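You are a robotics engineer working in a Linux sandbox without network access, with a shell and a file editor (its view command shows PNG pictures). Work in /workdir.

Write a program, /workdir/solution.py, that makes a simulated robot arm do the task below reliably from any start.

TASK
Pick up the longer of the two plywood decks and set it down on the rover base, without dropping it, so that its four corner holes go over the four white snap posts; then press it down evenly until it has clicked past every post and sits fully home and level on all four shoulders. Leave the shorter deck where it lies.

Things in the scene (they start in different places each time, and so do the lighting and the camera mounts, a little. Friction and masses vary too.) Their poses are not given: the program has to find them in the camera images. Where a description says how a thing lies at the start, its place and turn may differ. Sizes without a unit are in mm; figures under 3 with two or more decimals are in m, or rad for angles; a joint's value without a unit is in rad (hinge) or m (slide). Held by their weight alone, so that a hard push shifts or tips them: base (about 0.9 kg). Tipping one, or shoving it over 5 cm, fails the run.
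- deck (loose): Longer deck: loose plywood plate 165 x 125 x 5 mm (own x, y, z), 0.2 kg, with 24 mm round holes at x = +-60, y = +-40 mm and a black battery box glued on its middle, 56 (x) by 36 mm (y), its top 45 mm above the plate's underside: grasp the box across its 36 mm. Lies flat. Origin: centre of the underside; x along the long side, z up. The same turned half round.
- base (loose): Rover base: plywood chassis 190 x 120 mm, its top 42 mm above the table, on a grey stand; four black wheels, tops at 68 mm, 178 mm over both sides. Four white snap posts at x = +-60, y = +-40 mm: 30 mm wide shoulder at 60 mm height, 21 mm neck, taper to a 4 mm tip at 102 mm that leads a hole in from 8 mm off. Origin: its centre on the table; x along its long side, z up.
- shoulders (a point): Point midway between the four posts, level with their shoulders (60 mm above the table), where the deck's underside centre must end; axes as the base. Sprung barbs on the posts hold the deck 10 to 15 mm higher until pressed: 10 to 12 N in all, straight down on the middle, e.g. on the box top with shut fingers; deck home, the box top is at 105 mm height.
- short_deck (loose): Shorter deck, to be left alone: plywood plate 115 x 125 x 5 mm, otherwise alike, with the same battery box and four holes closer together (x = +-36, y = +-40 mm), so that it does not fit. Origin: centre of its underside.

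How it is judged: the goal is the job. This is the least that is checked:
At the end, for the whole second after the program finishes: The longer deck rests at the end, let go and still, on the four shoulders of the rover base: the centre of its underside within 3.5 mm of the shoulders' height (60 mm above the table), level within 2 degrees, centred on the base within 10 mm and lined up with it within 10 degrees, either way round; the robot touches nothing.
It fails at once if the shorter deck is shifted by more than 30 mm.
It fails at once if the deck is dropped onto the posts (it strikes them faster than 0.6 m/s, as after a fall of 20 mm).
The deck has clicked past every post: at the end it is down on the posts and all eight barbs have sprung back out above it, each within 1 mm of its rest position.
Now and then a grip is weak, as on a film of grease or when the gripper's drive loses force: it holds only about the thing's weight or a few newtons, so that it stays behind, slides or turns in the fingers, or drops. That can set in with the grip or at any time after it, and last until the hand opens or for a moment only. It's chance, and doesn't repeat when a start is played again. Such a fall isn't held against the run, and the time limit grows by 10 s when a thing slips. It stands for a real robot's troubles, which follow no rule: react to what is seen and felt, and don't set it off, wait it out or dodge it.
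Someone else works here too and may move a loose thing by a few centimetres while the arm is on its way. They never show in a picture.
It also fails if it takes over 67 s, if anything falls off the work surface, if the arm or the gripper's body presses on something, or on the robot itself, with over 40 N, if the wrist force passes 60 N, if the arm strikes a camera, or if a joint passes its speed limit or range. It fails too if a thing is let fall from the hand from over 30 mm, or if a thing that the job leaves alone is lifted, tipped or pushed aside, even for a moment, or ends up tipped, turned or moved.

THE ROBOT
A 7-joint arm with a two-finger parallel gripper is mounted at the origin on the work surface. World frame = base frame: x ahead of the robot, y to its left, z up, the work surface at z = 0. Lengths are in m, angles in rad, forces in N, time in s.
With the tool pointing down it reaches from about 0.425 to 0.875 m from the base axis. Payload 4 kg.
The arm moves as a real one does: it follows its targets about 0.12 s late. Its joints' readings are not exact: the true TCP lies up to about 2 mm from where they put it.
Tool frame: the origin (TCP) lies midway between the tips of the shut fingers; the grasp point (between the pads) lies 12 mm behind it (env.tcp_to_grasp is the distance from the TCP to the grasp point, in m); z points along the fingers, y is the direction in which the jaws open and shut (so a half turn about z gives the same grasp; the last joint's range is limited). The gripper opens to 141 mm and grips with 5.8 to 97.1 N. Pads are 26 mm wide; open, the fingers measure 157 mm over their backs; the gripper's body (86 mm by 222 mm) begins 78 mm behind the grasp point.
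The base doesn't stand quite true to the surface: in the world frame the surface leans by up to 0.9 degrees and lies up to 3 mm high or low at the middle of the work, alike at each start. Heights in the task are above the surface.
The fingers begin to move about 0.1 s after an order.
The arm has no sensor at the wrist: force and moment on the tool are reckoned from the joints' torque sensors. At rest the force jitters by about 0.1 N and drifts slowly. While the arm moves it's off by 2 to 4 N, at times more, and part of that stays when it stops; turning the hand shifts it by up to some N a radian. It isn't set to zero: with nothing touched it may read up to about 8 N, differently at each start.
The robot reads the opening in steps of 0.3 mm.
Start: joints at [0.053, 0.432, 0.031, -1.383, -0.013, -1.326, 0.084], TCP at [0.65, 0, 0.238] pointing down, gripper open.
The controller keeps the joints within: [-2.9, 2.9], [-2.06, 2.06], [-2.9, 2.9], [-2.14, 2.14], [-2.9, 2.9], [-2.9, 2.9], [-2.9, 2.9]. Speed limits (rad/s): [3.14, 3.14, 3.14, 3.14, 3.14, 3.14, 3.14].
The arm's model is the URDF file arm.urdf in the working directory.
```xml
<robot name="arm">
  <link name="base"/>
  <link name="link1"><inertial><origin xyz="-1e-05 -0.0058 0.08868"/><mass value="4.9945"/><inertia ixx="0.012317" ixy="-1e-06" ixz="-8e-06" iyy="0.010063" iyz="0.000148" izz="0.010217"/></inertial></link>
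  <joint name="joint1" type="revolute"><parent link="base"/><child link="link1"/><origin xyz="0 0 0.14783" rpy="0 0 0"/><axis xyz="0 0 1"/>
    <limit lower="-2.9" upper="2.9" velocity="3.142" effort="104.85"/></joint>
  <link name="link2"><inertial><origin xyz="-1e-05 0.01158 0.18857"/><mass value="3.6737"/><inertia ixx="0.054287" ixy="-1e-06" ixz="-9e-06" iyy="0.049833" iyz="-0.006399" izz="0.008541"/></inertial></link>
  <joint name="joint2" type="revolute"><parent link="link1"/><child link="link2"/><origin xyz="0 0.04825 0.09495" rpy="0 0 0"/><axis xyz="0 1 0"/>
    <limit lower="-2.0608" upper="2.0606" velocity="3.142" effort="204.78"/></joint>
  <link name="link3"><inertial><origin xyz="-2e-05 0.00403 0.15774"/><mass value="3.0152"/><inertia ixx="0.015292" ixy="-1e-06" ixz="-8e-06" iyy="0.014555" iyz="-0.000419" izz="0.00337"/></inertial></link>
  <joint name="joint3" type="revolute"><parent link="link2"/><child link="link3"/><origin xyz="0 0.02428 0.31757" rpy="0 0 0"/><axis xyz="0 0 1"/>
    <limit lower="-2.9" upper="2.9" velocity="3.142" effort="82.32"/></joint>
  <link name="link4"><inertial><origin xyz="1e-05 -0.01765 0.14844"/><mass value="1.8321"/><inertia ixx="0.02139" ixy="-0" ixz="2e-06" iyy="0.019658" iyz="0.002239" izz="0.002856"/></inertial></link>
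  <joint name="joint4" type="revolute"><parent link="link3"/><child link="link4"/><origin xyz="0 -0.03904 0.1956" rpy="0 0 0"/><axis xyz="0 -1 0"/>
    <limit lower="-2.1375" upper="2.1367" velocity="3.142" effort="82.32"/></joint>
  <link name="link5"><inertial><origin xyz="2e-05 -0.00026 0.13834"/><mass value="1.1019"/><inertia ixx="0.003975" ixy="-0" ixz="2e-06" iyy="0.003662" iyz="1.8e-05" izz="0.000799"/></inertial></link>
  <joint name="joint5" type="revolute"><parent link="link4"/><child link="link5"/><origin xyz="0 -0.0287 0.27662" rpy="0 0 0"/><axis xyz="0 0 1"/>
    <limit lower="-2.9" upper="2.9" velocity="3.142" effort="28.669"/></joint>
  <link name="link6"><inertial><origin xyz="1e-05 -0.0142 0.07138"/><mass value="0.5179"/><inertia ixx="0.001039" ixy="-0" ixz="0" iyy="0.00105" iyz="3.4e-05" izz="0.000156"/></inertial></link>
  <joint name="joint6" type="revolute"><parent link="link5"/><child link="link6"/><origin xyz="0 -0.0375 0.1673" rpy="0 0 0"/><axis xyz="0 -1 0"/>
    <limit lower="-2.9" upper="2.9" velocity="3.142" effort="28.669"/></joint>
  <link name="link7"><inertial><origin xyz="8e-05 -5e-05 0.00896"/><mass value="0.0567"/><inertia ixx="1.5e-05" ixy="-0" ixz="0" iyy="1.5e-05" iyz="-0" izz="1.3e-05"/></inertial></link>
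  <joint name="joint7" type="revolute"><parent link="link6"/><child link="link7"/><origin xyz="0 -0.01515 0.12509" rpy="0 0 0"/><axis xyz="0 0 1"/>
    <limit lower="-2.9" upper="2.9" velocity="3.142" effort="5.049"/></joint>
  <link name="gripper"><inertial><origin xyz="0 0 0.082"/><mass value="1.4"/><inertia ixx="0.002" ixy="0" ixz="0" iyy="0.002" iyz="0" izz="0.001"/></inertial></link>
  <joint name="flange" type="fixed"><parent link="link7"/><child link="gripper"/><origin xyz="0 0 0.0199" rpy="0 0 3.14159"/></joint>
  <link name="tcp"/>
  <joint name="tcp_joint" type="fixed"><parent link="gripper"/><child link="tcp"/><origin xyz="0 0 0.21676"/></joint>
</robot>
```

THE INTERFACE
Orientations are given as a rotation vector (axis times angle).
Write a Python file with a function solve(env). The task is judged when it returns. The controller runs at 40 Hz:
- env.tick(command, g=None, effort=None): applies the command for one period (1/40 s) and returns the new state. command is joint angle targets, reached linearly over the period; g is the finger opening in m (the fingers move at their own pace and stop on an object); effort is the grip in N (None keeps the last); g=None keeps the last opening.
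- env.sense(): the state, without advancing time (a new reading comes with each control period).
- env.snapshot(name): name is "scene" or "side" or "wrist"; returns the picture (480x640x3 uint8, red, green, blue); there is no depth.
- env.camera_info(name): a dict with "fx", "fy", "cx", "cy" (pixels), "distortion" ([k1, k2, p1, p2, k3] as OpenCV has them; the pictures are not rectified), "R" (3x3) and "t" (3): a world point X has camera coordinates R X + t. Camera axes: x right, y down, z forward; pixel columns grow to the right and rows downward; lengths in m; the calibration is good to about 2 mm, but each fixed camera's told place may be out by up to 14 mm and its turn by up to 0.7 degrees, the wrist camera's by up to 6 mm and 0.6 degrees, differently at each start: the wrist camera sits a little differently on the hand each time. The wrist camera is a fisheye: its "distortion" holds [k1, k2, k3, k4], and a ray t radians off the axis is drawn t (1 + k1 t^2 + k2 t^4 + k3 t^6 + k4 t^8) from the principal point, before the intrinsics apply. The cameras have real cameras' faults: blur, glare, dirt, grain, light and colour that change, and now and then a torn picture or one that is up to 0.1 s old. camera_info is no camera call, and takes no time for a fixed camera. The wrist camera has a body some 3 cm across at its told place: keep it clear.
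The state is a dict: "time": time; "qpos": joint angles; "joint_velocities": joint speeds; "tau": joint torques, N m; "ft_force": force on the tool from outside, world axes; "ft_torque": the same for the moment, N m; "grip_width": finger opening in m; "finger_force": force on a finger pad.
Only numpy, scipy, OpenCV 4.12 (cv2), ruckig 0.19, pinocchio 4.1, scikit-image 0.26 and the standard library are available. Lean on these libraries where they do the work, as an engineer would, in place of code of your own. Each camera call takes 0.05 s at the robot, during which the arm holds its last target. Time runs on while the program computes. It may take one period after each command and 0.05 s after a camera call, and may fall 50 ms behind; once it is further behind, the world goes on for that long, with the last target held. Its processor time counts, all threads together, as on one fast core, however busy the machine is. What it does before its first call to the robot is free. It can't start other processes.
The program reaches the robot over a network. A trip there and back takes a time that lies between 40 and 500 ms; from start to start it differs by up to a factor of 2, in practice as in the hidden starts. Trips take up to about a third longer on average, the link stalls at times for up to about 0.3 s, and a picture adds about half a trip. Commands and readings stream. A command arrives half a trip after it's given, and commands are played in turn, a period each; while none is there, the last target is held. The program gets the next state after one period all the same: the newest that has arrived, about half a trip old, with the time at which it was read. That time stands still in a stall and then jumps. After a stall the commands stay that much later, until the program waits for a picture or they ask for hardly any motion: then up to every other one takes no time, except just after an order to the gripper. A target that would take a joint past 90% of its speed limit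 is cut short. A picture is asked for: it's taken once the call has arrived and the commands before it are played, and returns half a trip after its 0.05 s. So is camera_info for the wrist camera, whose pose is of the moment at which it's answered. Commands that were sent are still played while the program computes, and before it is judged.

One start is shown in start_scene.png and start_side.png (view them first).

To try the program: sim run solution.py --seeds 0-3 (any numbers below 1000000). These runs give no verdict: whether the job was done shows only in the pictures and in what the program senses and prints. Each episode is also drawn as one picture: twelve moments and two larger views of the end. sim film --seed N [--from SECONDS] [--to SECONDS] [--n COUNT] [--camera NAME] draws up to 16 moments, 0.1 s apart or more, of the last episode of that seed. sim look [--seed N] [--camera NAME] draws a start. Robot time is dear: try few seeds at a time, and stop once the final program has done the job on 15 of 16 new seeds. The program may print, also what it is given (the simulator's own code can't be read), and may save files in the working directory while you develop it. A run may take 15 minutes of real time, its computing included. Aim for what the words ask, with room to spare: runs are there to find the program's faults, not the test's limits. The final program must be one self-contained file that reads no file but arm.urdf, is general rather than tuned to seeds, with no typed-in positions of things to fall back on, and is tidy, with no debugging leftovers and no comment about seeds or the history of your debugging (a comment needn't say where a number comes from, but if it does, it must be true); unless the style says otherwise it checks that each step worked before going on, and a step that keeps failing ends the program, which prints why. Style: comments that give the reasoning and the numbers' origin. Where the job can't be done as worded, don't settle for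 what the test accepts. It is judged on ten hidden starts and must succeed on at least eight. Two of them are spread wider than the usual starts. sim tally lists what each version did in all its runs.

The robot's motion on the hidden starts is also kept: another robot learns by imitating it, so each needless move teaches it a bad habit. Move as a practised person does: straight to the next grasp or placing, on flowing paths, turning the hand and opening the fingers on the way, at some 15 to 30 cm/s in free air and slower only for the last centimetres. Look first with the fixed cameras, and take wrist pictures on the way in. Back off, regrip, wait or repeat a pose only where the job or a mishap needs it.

View /workdir/start_scene.png

View /workdir/start_side.png

```bash
cd /workdir; ls -la; sim --help; nproc; python -c "import sys;print(sys.version)"; pip list 2>/dev/null
```

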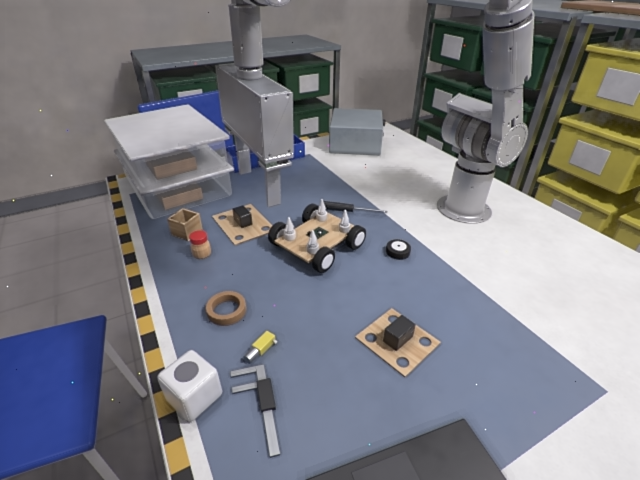

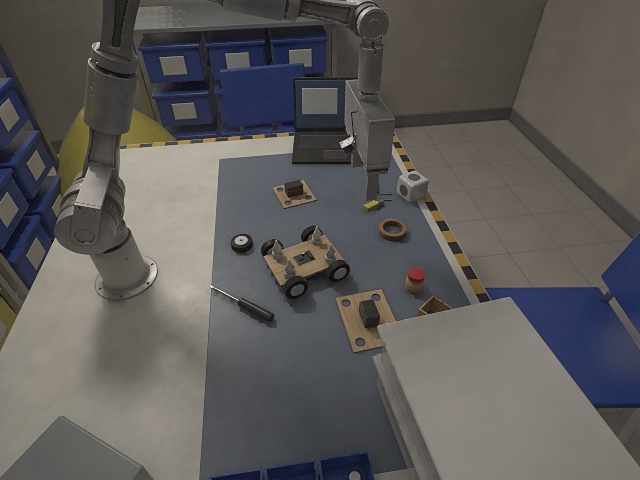

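```text
total 728
drwxr-xr-x  3 agent agent   4096 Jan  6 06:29 .
drwxr-xr-x 23 root  root    4096 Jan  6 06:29 ..
-rw-r--r--  1 agent agent   3473 Jan  1  1970 arm.urdf
drwxr-xr-x  2 agent agent   4096 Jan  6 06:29 pics
-rw-r--r--  1 agent agent 332689 Jan  1  1970 start_scene.png
-rw-r--r--  1 agent agent 390513 Jan  1  1970 start_side.png
usage: sim [-h] {run,look,film,tally} ...

positional arguments:
  {run,look,film,tally}

options:
  -h, --help            show this help message and exit
4
3.13.15 (main, Aug  5 2026, 12:25:43) [GCC 15.3.0]
```

```bash
cd /workdir; ls pics; for c in run look film tally; do sim $c --help; done; python -c "
import cv2,scipy,pinocchio,ruckig,skimage,numpy; print(numpy.__version__,scipy.__version__)
try:
  import matplotlib; print('mpl')
except Exception as e: print(e)"
```

```text
usage: sim run [-h] [--seeds SEEDS] [--film] program

positional arguments:
  program

options:
  -h, --help     show this help message and exit
  --seeds SEEDS
  --film
usage: sim look [-h] [--seed SEED] [--camera CAMERA]

options:
  -h, --help       show this help message and exit
  --seed SEED
  --camera CAMERA
usage: sim film [-h] [--seed SEED] [--from START] [--to STOP] [--n N]
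                [--camera CAMERA]

options:
  -h, --help       show this help message and exit
  --seed SEED
  --from START
  --to STOP
  --n N
  --camera CAMERA
usage: sim tally [-h] [program]

positional arguments:
  program

options:
  -h, --help  show this help message and exit
2.3.5 1.16.1
No module named 'matplotlib'
```

```bash
cd /workdir; time sim look --seed 1; sim look --seed 1 --camera wrist; ls pics
```

```text
picture: /workdir/pics/look_1.png
picture: /workdir/pics/look_2.png
look_1.png
look_2.png

real	0m6.022s
user	0m0.032s
sys	0m0.008s
```

View /workdir/pics/look_1.png

View /workdir/pics/look_2.png

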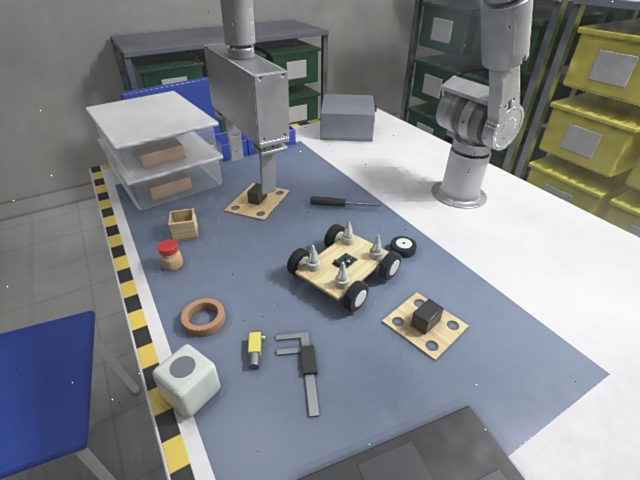

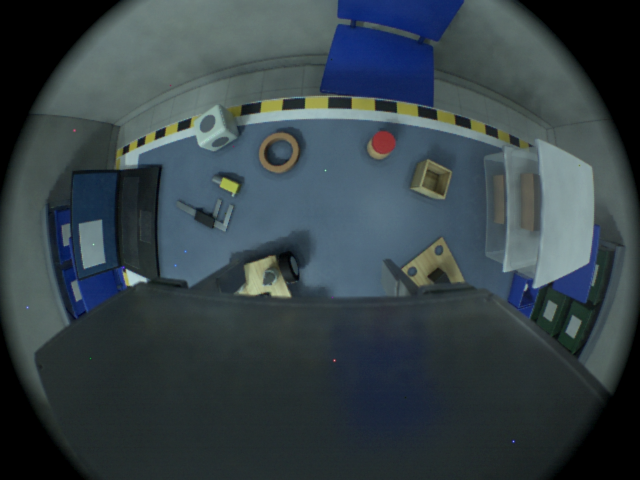

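```bash
cd /workdir; mkdir -p data looks; cat > probe.py <<'E'
import numpy as np, cv2, pickle, time, os
def solve(env):
    tag=str(int(time.time()*1000)%10**8)
    s=env.sense(); print(s); print(env.tcp_to_grasp, [a for a in dir(env) if not a.startswith('_')])
    out={'s':s}
    for n in ('scene','side','wrist'):
        t=env.sense()['time']
        im=env.snapshot(n); t1=env.sense()['time']; ci=env.camera_info(n)
        print(n,t,t1,env.sense()['time'],ci)
        out[n]=(im,ci)
    q=np.array(s['qpos'])
    ts=[]
    for i in range(20):
        s=env.tick(q); ts.append(round(s['time'],3))
    print(ts)
    pickle.dump(out,open(f'data/probe_{tag}.pkl','wb'))
E
time sim run probe.py --seeds 0-1; ls data pics
```

```bash
cd /workdir; for s in $(seq 2 13); do for c in scene side; do f=$(sim look --seed $s --camera $c | awk '{print $2}'); cp $f looks/${c}_$s.png; done; done; python -c "
import cv2,numpy as np
for c in ('scene','side'):
    ims=[cv2.imread(f'looks/{c}_{s}.png') for s in range(2,14)]
    cv2.imwrite(f'looks/m_{c}.png',np.vstack([np.hstack(ims[i*3:i*3+3]) for i in range(4)]))
"
```

```text
seed 0: ran (2.74 s)
  peaks (forces smoothed over 0.04 s; joint_speed as a share of its limit): {'wrist_N': 0.43, 'joint_speed': 0.0}
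  printed:
    {'time': 0.0, 'qpos': array([ 0.05595992,  0.43250714,  0.0341383 , -1.383404  , -0.0132747 ,
           -1.32724977,  0.08599884]), 'joint_velocities': array([-7.25143726e-03, -4.28702046e-04, -7.83628169e-04, -7.22714877e-05,
            3.02573531e-04,  2.63591829e-03,  7.53925179e-04]), 'tau': array([ -2.111297  , -46.5579618 ,  -3.62856081,  19.79733751,
            -2.42153919,  -0.74707747,  -0.05191436]), 'ft_force': array([ 2.22692688,  2.66666509, -4.3637382 ]), 'ft_torque': array([ 0.25634744, -0.33040078, -0.07324326]), 'finger_force': 0.0, 'grip_width': 0.14060999999999998}
    0.0115 ['IKError', 'camera_info', 'sense', 'snapshot', 'tcp_to_grasp', 'tick']
    scene 0.0 0.1833 0.1833 {'fx': 391.42, 'fy': 390.97, 'cx': 319.06, 'cy': 238.53, 'distortion': array([-0.05472,  0.0615 ,  0.0004 ,  0.00075, -0.02051]), 'R': array([[-0.87178293,  0.48913629,  0.02720701],
           [ 0.28652719,  0.5541466 , -0.78155212],
           [-0.39736217, -0.67354825, -0.62324639]]), 't': array([ 0.42635139, -0.11887462,  1.20416614])}
    side 0.1833 0.425 0.425 {'fx': 412.17999999999995, 'fy': 412.17999999999995, 'cx': 319.5, 'cy': 239.5, 'distortion': array([-0.,  0.,  0.,  0.,  0.]), 'R': array([[ 0.99057722, -0.13644097, -0.01185904],
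           [-0.0975813 , -0.64238178, -0.76014705],
           [ 0.09609717,  0.75414158, -0.64964284]]), 't': array([-0.51801038,  0.11233587,  1.11100049])}
    wrist 0.425 0.675 0.8083 {'fx': 213.91, 'fy': 214.27, 'cx': 338.01, 'cy': 243.65, 'distortion': array([-0.01836, -0.00679,  0.00144, -0.0001 ]), 'R': array([[ 4.47845450e-03, -9.99989937e-01, -2.63215240e-04],
           [-9.74036103e-01, -4.42179951e-03,  2.26349549e-01],
           [-2.26348435e-01, -7.57315009e-04, -9.74046104e-01]]), 't': array([-0.02074626,  0.60464801,  0.58637429])}
    [0.825, 0.85, 0.883, 0.9, 0.933, 0.95, 0.983, 1.0, 1.025, 1.05, 1.075, 1.108, 1.125, 1.158, 1.175, 1.2, 1.225, 1.25, 1.275, 1.3]
seed 1: ran (2.4 s)
  peaks (forces smoothed over 0.04 s; joint_speed as a share of its limit): {'wrist_N': 0.43, 'joint_speed': 0.01}
  printed:
    {'time': 0.0, 'qpos': array([ 0.05596173,  0.43250879,  0.03413578, -1.3834058 , -0.01327419,
           -1.32724499,  0.08599526]), 'joint_velocities': array([-0.00715492, -0.00018359,  0.00047559,  0.0004987 ,  0.00038542,
            0.00213493,  0.00094301]), 'tau': array([  2.2452088 , -44.34879165,   0.21831528,  19.54505096,
            -1.19964822,   0.1183018 ,  -0.28299454]), 'ft_force': array([-0.04865587, -3.69260479, -1.15628772]), 'ft_torque': array([-0.06271923,  0.08189061, -0.29411777]), 'finger_force': 0.0, 'grip_width': 0.14060999999999998}
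    0.0115 ['IKError', 'camera_info', 'sense', 'snapshot', 'tcp_to_grasp', 'tick']
    scene 0.0 0.1333 0.1333 {'fx': 391.42, 'fy': 390.97, 'cx': 319.06, 'cy': 238.53, 'distortion': array([-0.05472,  0.0615 ,  0.0004 ,  0.00075, -0.02051]), 'R': array([[-0.86209957,  0.50634527,  0.01997017],
           [ 0.29822975,  0.53883652, -0.78785419],
           [-0.40968689, -0.67325306, -0.61553795]]), 't': array([ 0.42630848, -0.14296196,  1.1711522 ])}
    side 0.1333 0.2917 0.2917 {'fx': 412.17999999999995, 'fy': 412.17999999999995, 'cx': 319.5, 'cy': 239.5, 'distortion': array([-0.,  0.,  0.,  0.,  0.]), 'R': array([[ 0.98607914, -0.16226296, -0.03631336],
           [-0.13438651, -0.64911248, -0.74872776],
           [ 0.09791933,  0.74318485, -0.66188223]]), 't': array([-0.51537546,  0.13319294,  1.11118218])}
    wrist 0.2917 0.4583 0.525 {'fx': 213.91, 'fy': 214.27, 'cx': 338.01, 'cy': 243.65, 'distortion': array([-0.01836, -0.00679,  0.00144, -0.0001 ]), 'R': array([[ 4.38750068e-03, -9.99990351e-01, -2.17599596e-04],
           [-9.74041018e-01, -4.32289672e-03,  2.26330307e-01],
           [-2.26329064e-01, -7.81073444e-04, -9.74050586e-01]]), 't': array([-0.02076816,  0.60465485,  0.58638391])}
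    [0.55, 0.575, 0.6, 0.625, 0.65, 0.675, 0.7, 0.725, 0.75, 0.775, 0.8, 0.825, 0.85, 0.867, 0.9, 0.925, 0.95, 0.975, 1.0, 1.025]
seed 0 drawn, picture: /workdir/pics/film_2_0.png
seed 1 drawn, picture: /workdir/pics/film_2_1.png
2 run
data:
probe_17027125.pkl
probe_17028937.pkl

pics:
film_2_0.png
film_2_1.png
look_1.png
look_2.png

real	0m25.167s
user	0m0.033s
sys	0m0.008s
```

View /workdir/looks/m_scene.png

View /workdir/looks/m_side.png

View /workdir/pics/film_2_0.png

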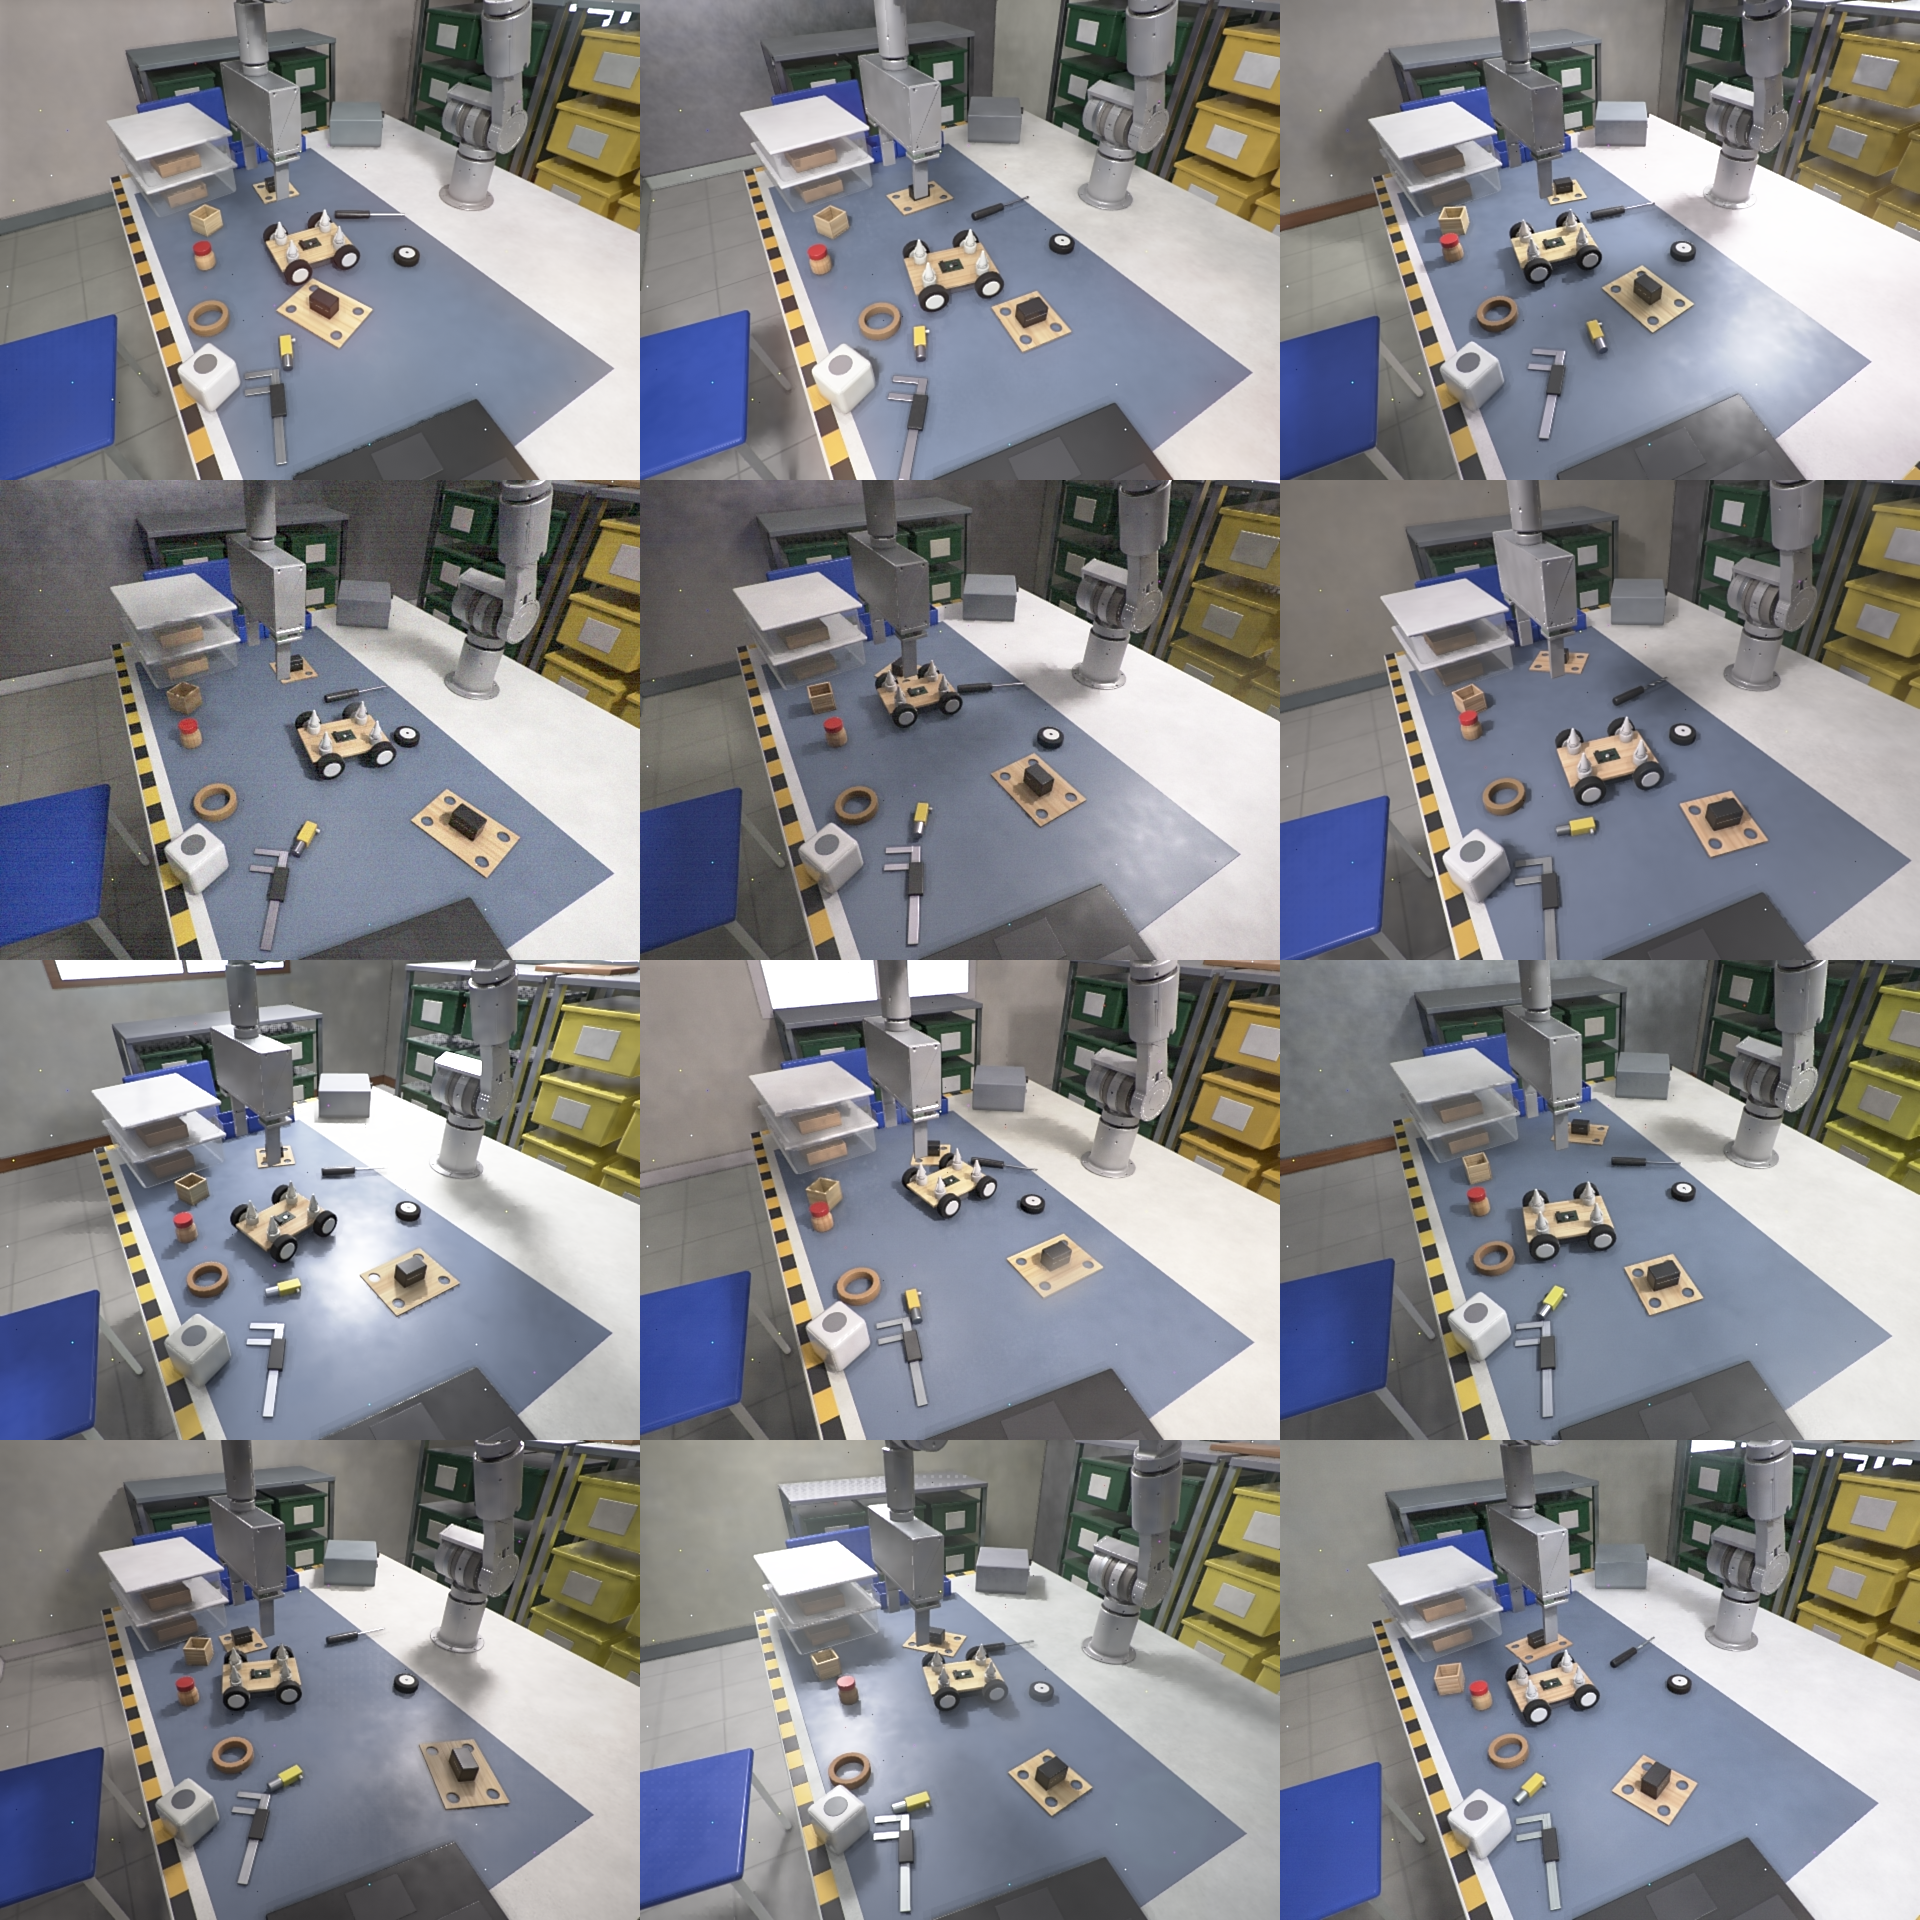

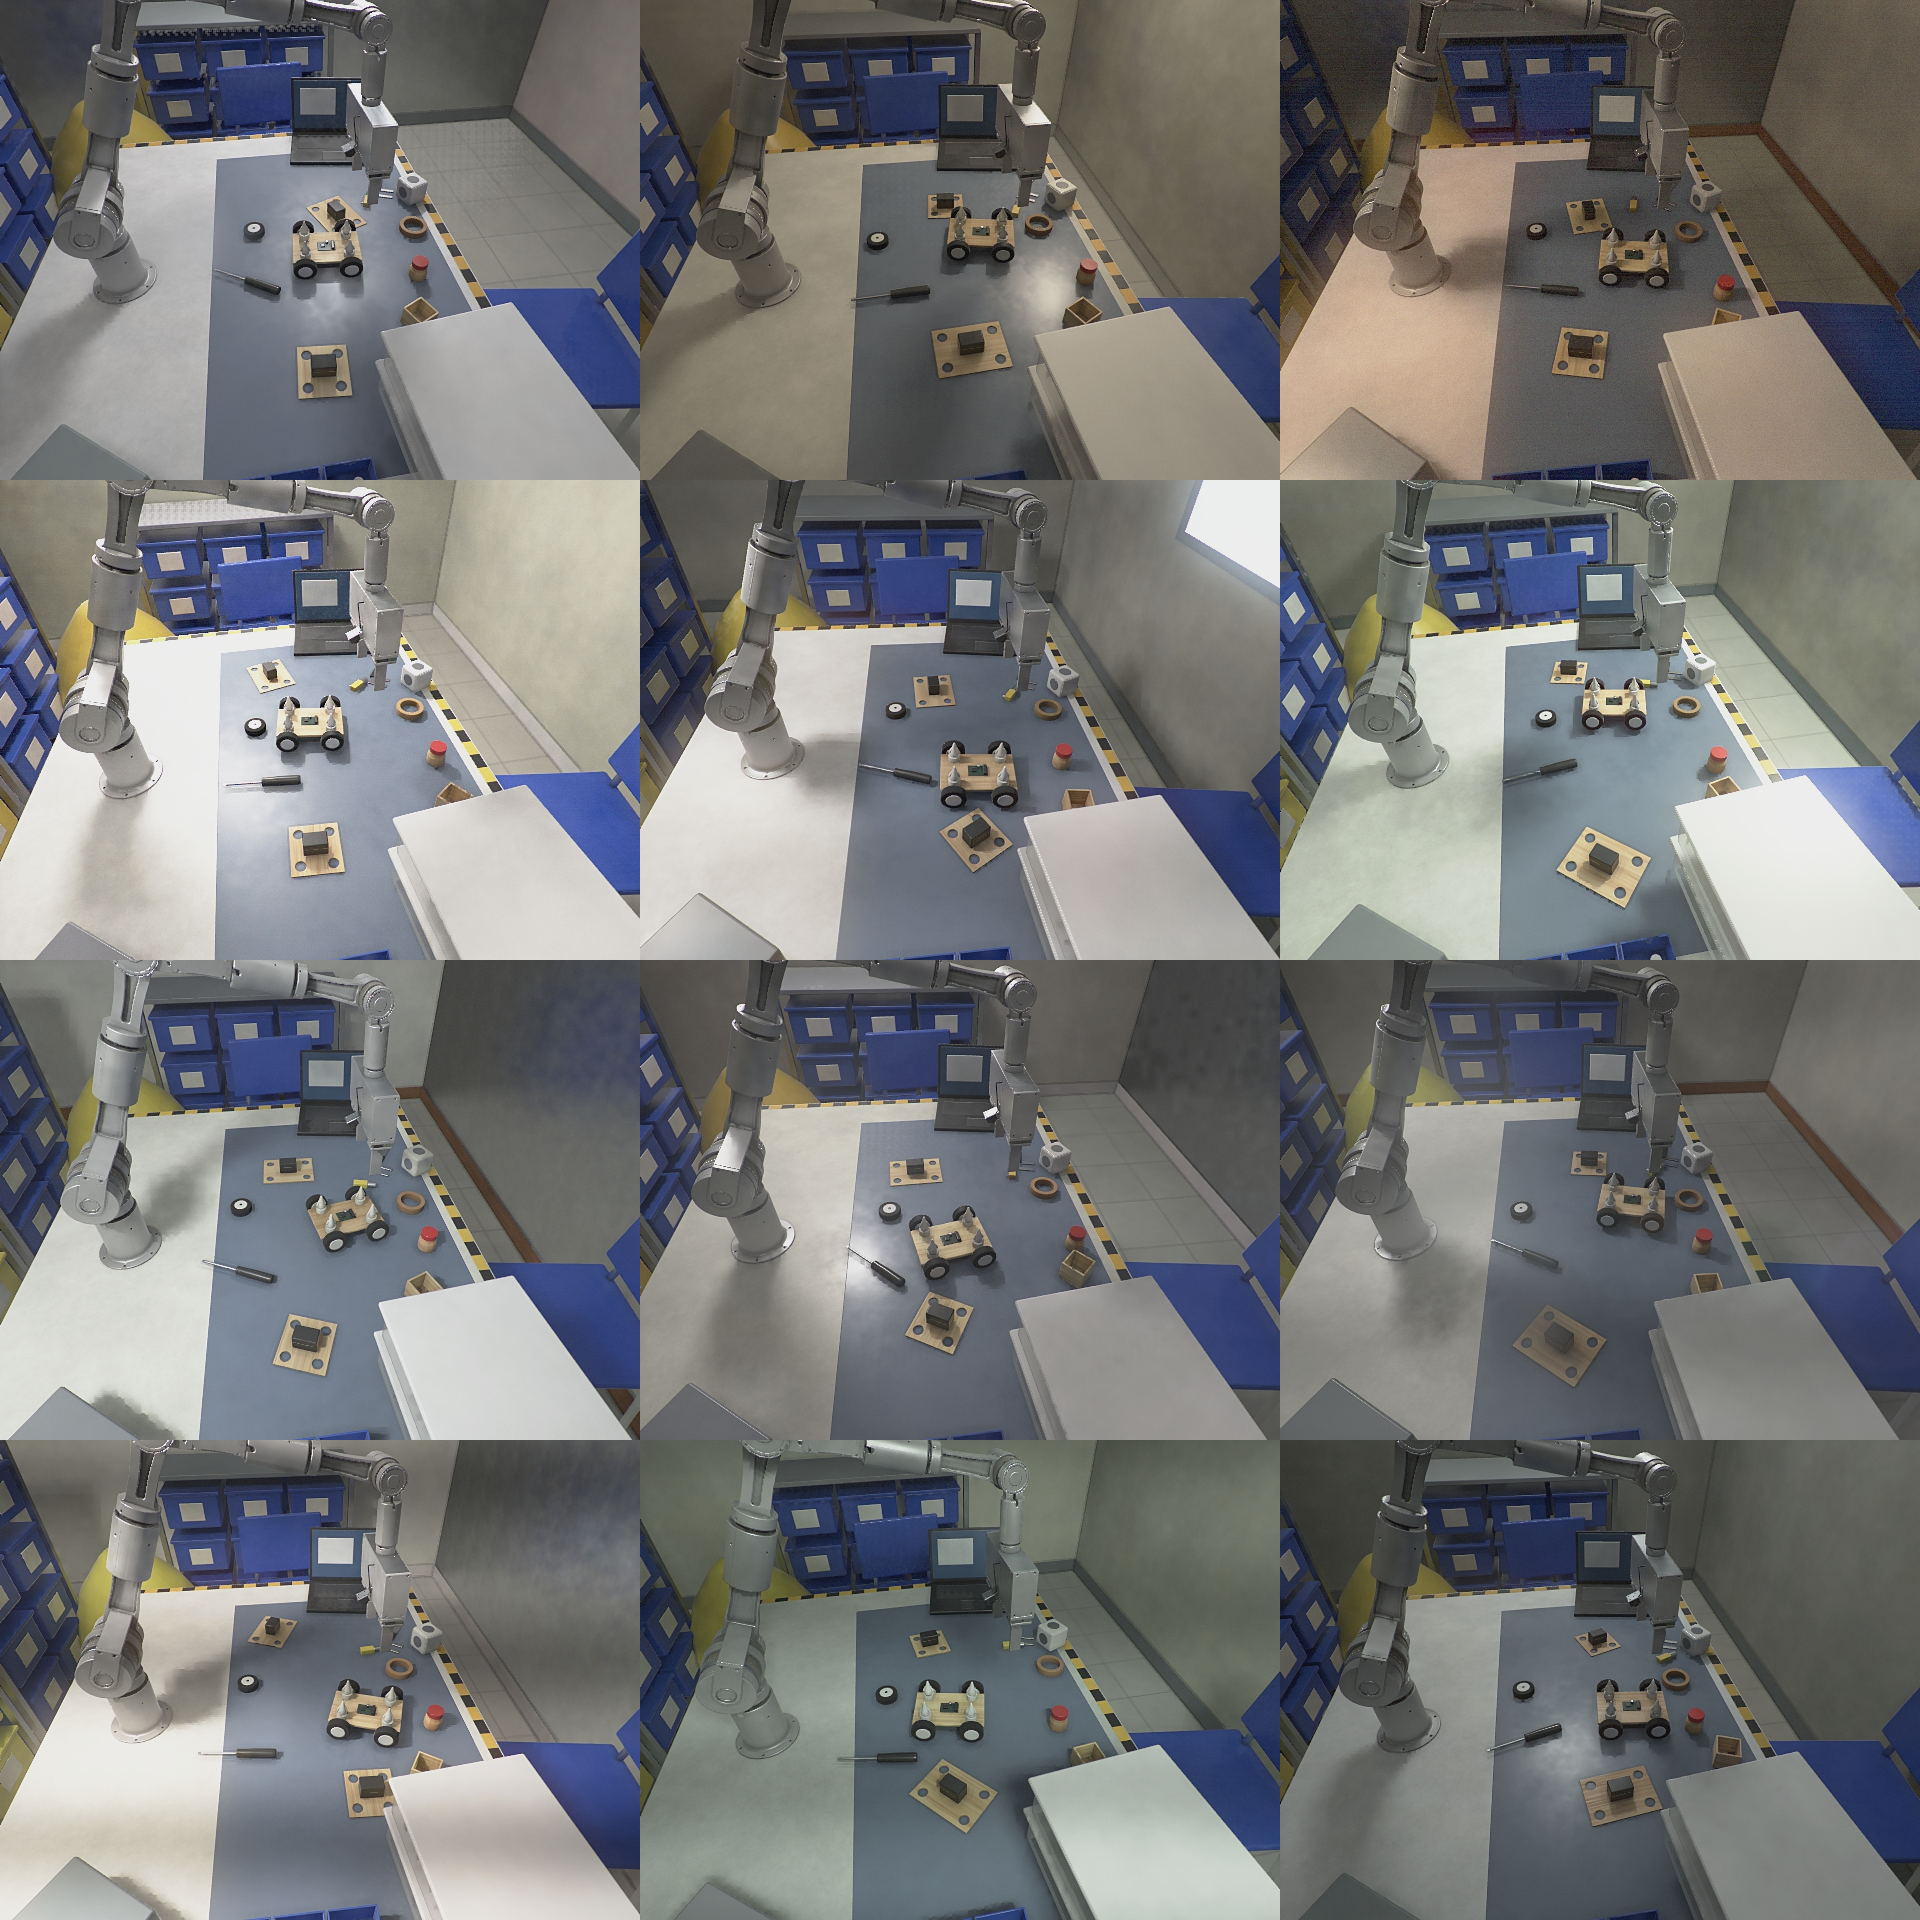

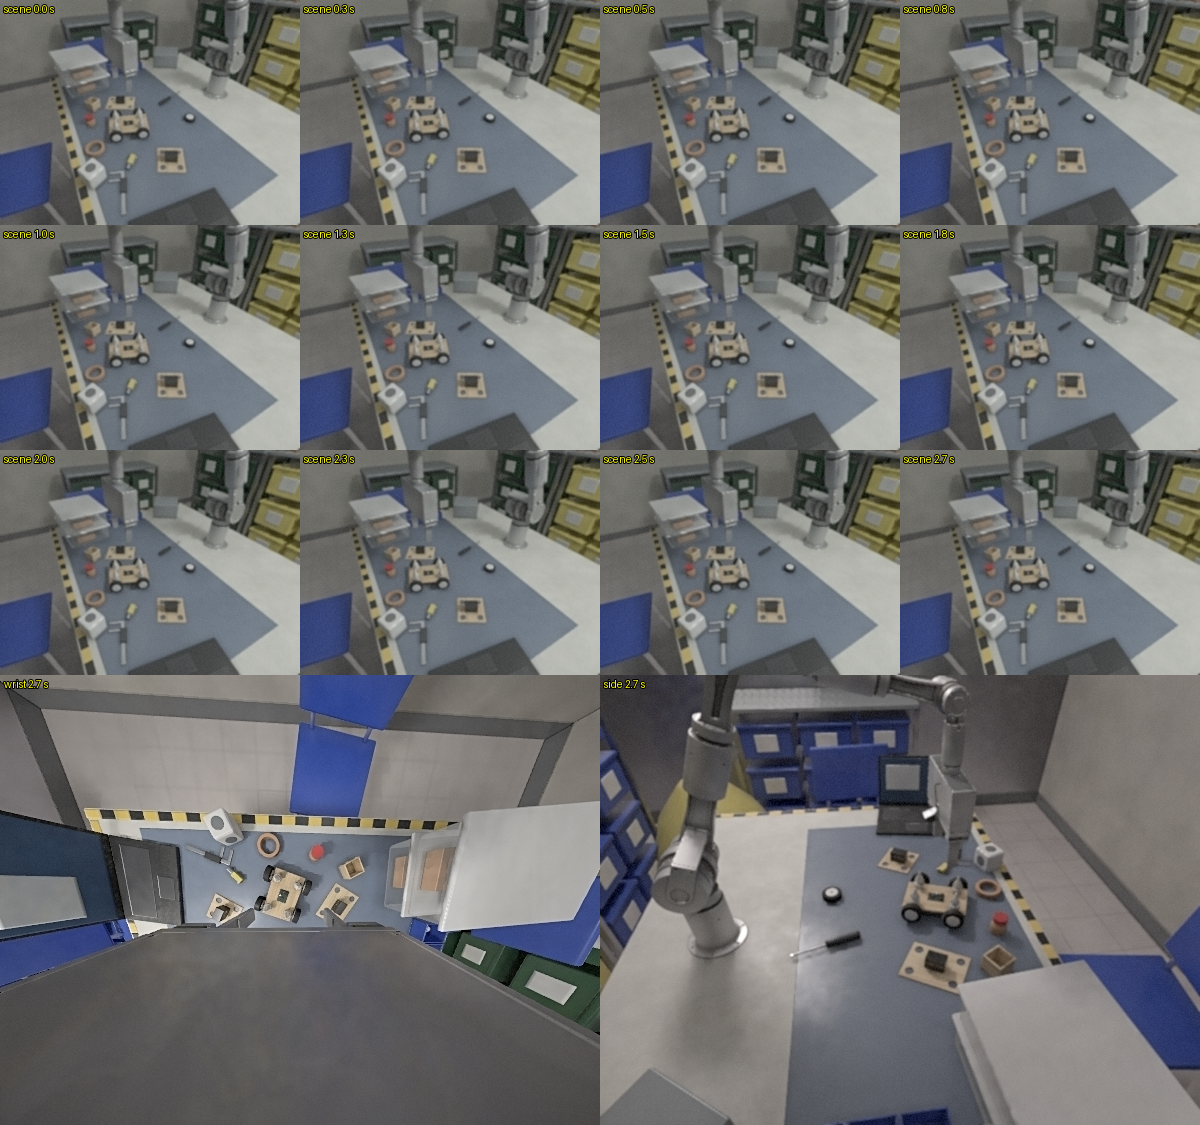

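```bash
cd /workdir; cat > k.py <<'E'
import pickle,glob,numpy as np,cv2,pinocchio as pin
np.set_printoptions(precision=4,suppress=True)
m=pin.buildModelFromUrdf('arm.urdf');d=m.createData();f=m.getFrameId('tcp')
rows=[]
for p in sorted(glob.glob('data/probe*')):
    o=pickle.load(open(p,'rb'))
    pin.framesForwardKinematics(m,d,o['s']['qpos']);T=d.oMf[f].homogeneous;print(T)
    for n in('scene','side','wrist'):
        ci=o[n][1];print(n,-ci['R'].T@ci['t'])
    C=np.eye(4);C[:3,:3]=ci['R'].T;C[:3,3]=-ci['R'].T@ci['t'];print(np.linalg.inv(T)@C)
    rows.append(np.hstack([cv2.resize(o['scene'][0][170:370,190:470],None,fx=2.4,fy=2.4,interpolation=cv2.INTER_CUBIC),cv2.resize(o['side'][0][170:370,190:470],None,fx=2.4,fy=2.4,interpolation=cv2.INTER_CUBIC),cv2.resize(o['wrist'][0][120:320,190:470],None,fx=2.4,fy=2.4,interpolation=cv2.INTER_CUBIC)]))
cv2.imwrite('v.png',np.vstack(rows)[...,::-1])
E
python k.py
```

View /workdir/v.png

```text
[[ 1.      0.0042 -0.0014  0.6497]
 [ 0.0042 -1.      0.0013  0.0039]
 [-0.0014 -0.0013 -1.      0.2383]
 [ 0.      0.      0.      1.    ]]
scene [0.89   0.6497 0.5997]
side [ 0.4173 -0.823   0.8165]
wrist [ 0.7218 -0.0177  0.4343]
[[ 0.0002 -0.9744 -0.2249  0.0717]
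 [ 1.     -0.      0.0011  0.0217]
 [-0.0011 -0.2249  0.9744 -0.1962]
 [ 0.      0.      0.      1.    ]]
[[ 1.      0.0042 -0.0014  0.6497]
 [ 0.0042 -1.      0.0013  0.0039]
 [-0.0014 -0.0013 -1.      0.2383]
 [ 0.      0.      0.      1.    ]]
scene [0.8842 0.6684 0.646 ]
side [ 0.4173 -0.8364  0.801 ]
wrist [ 0.7218 -0.0176  0.4343]
[[ 0.0003 -0.9744 -0.2249  0.0717]
 [ 1.      0.0001  0.0011  0.0216]
 [-0.001  -0.2249  0.9744 -0.1961]
 [ 0.      0.      0.      1.    ]]
```

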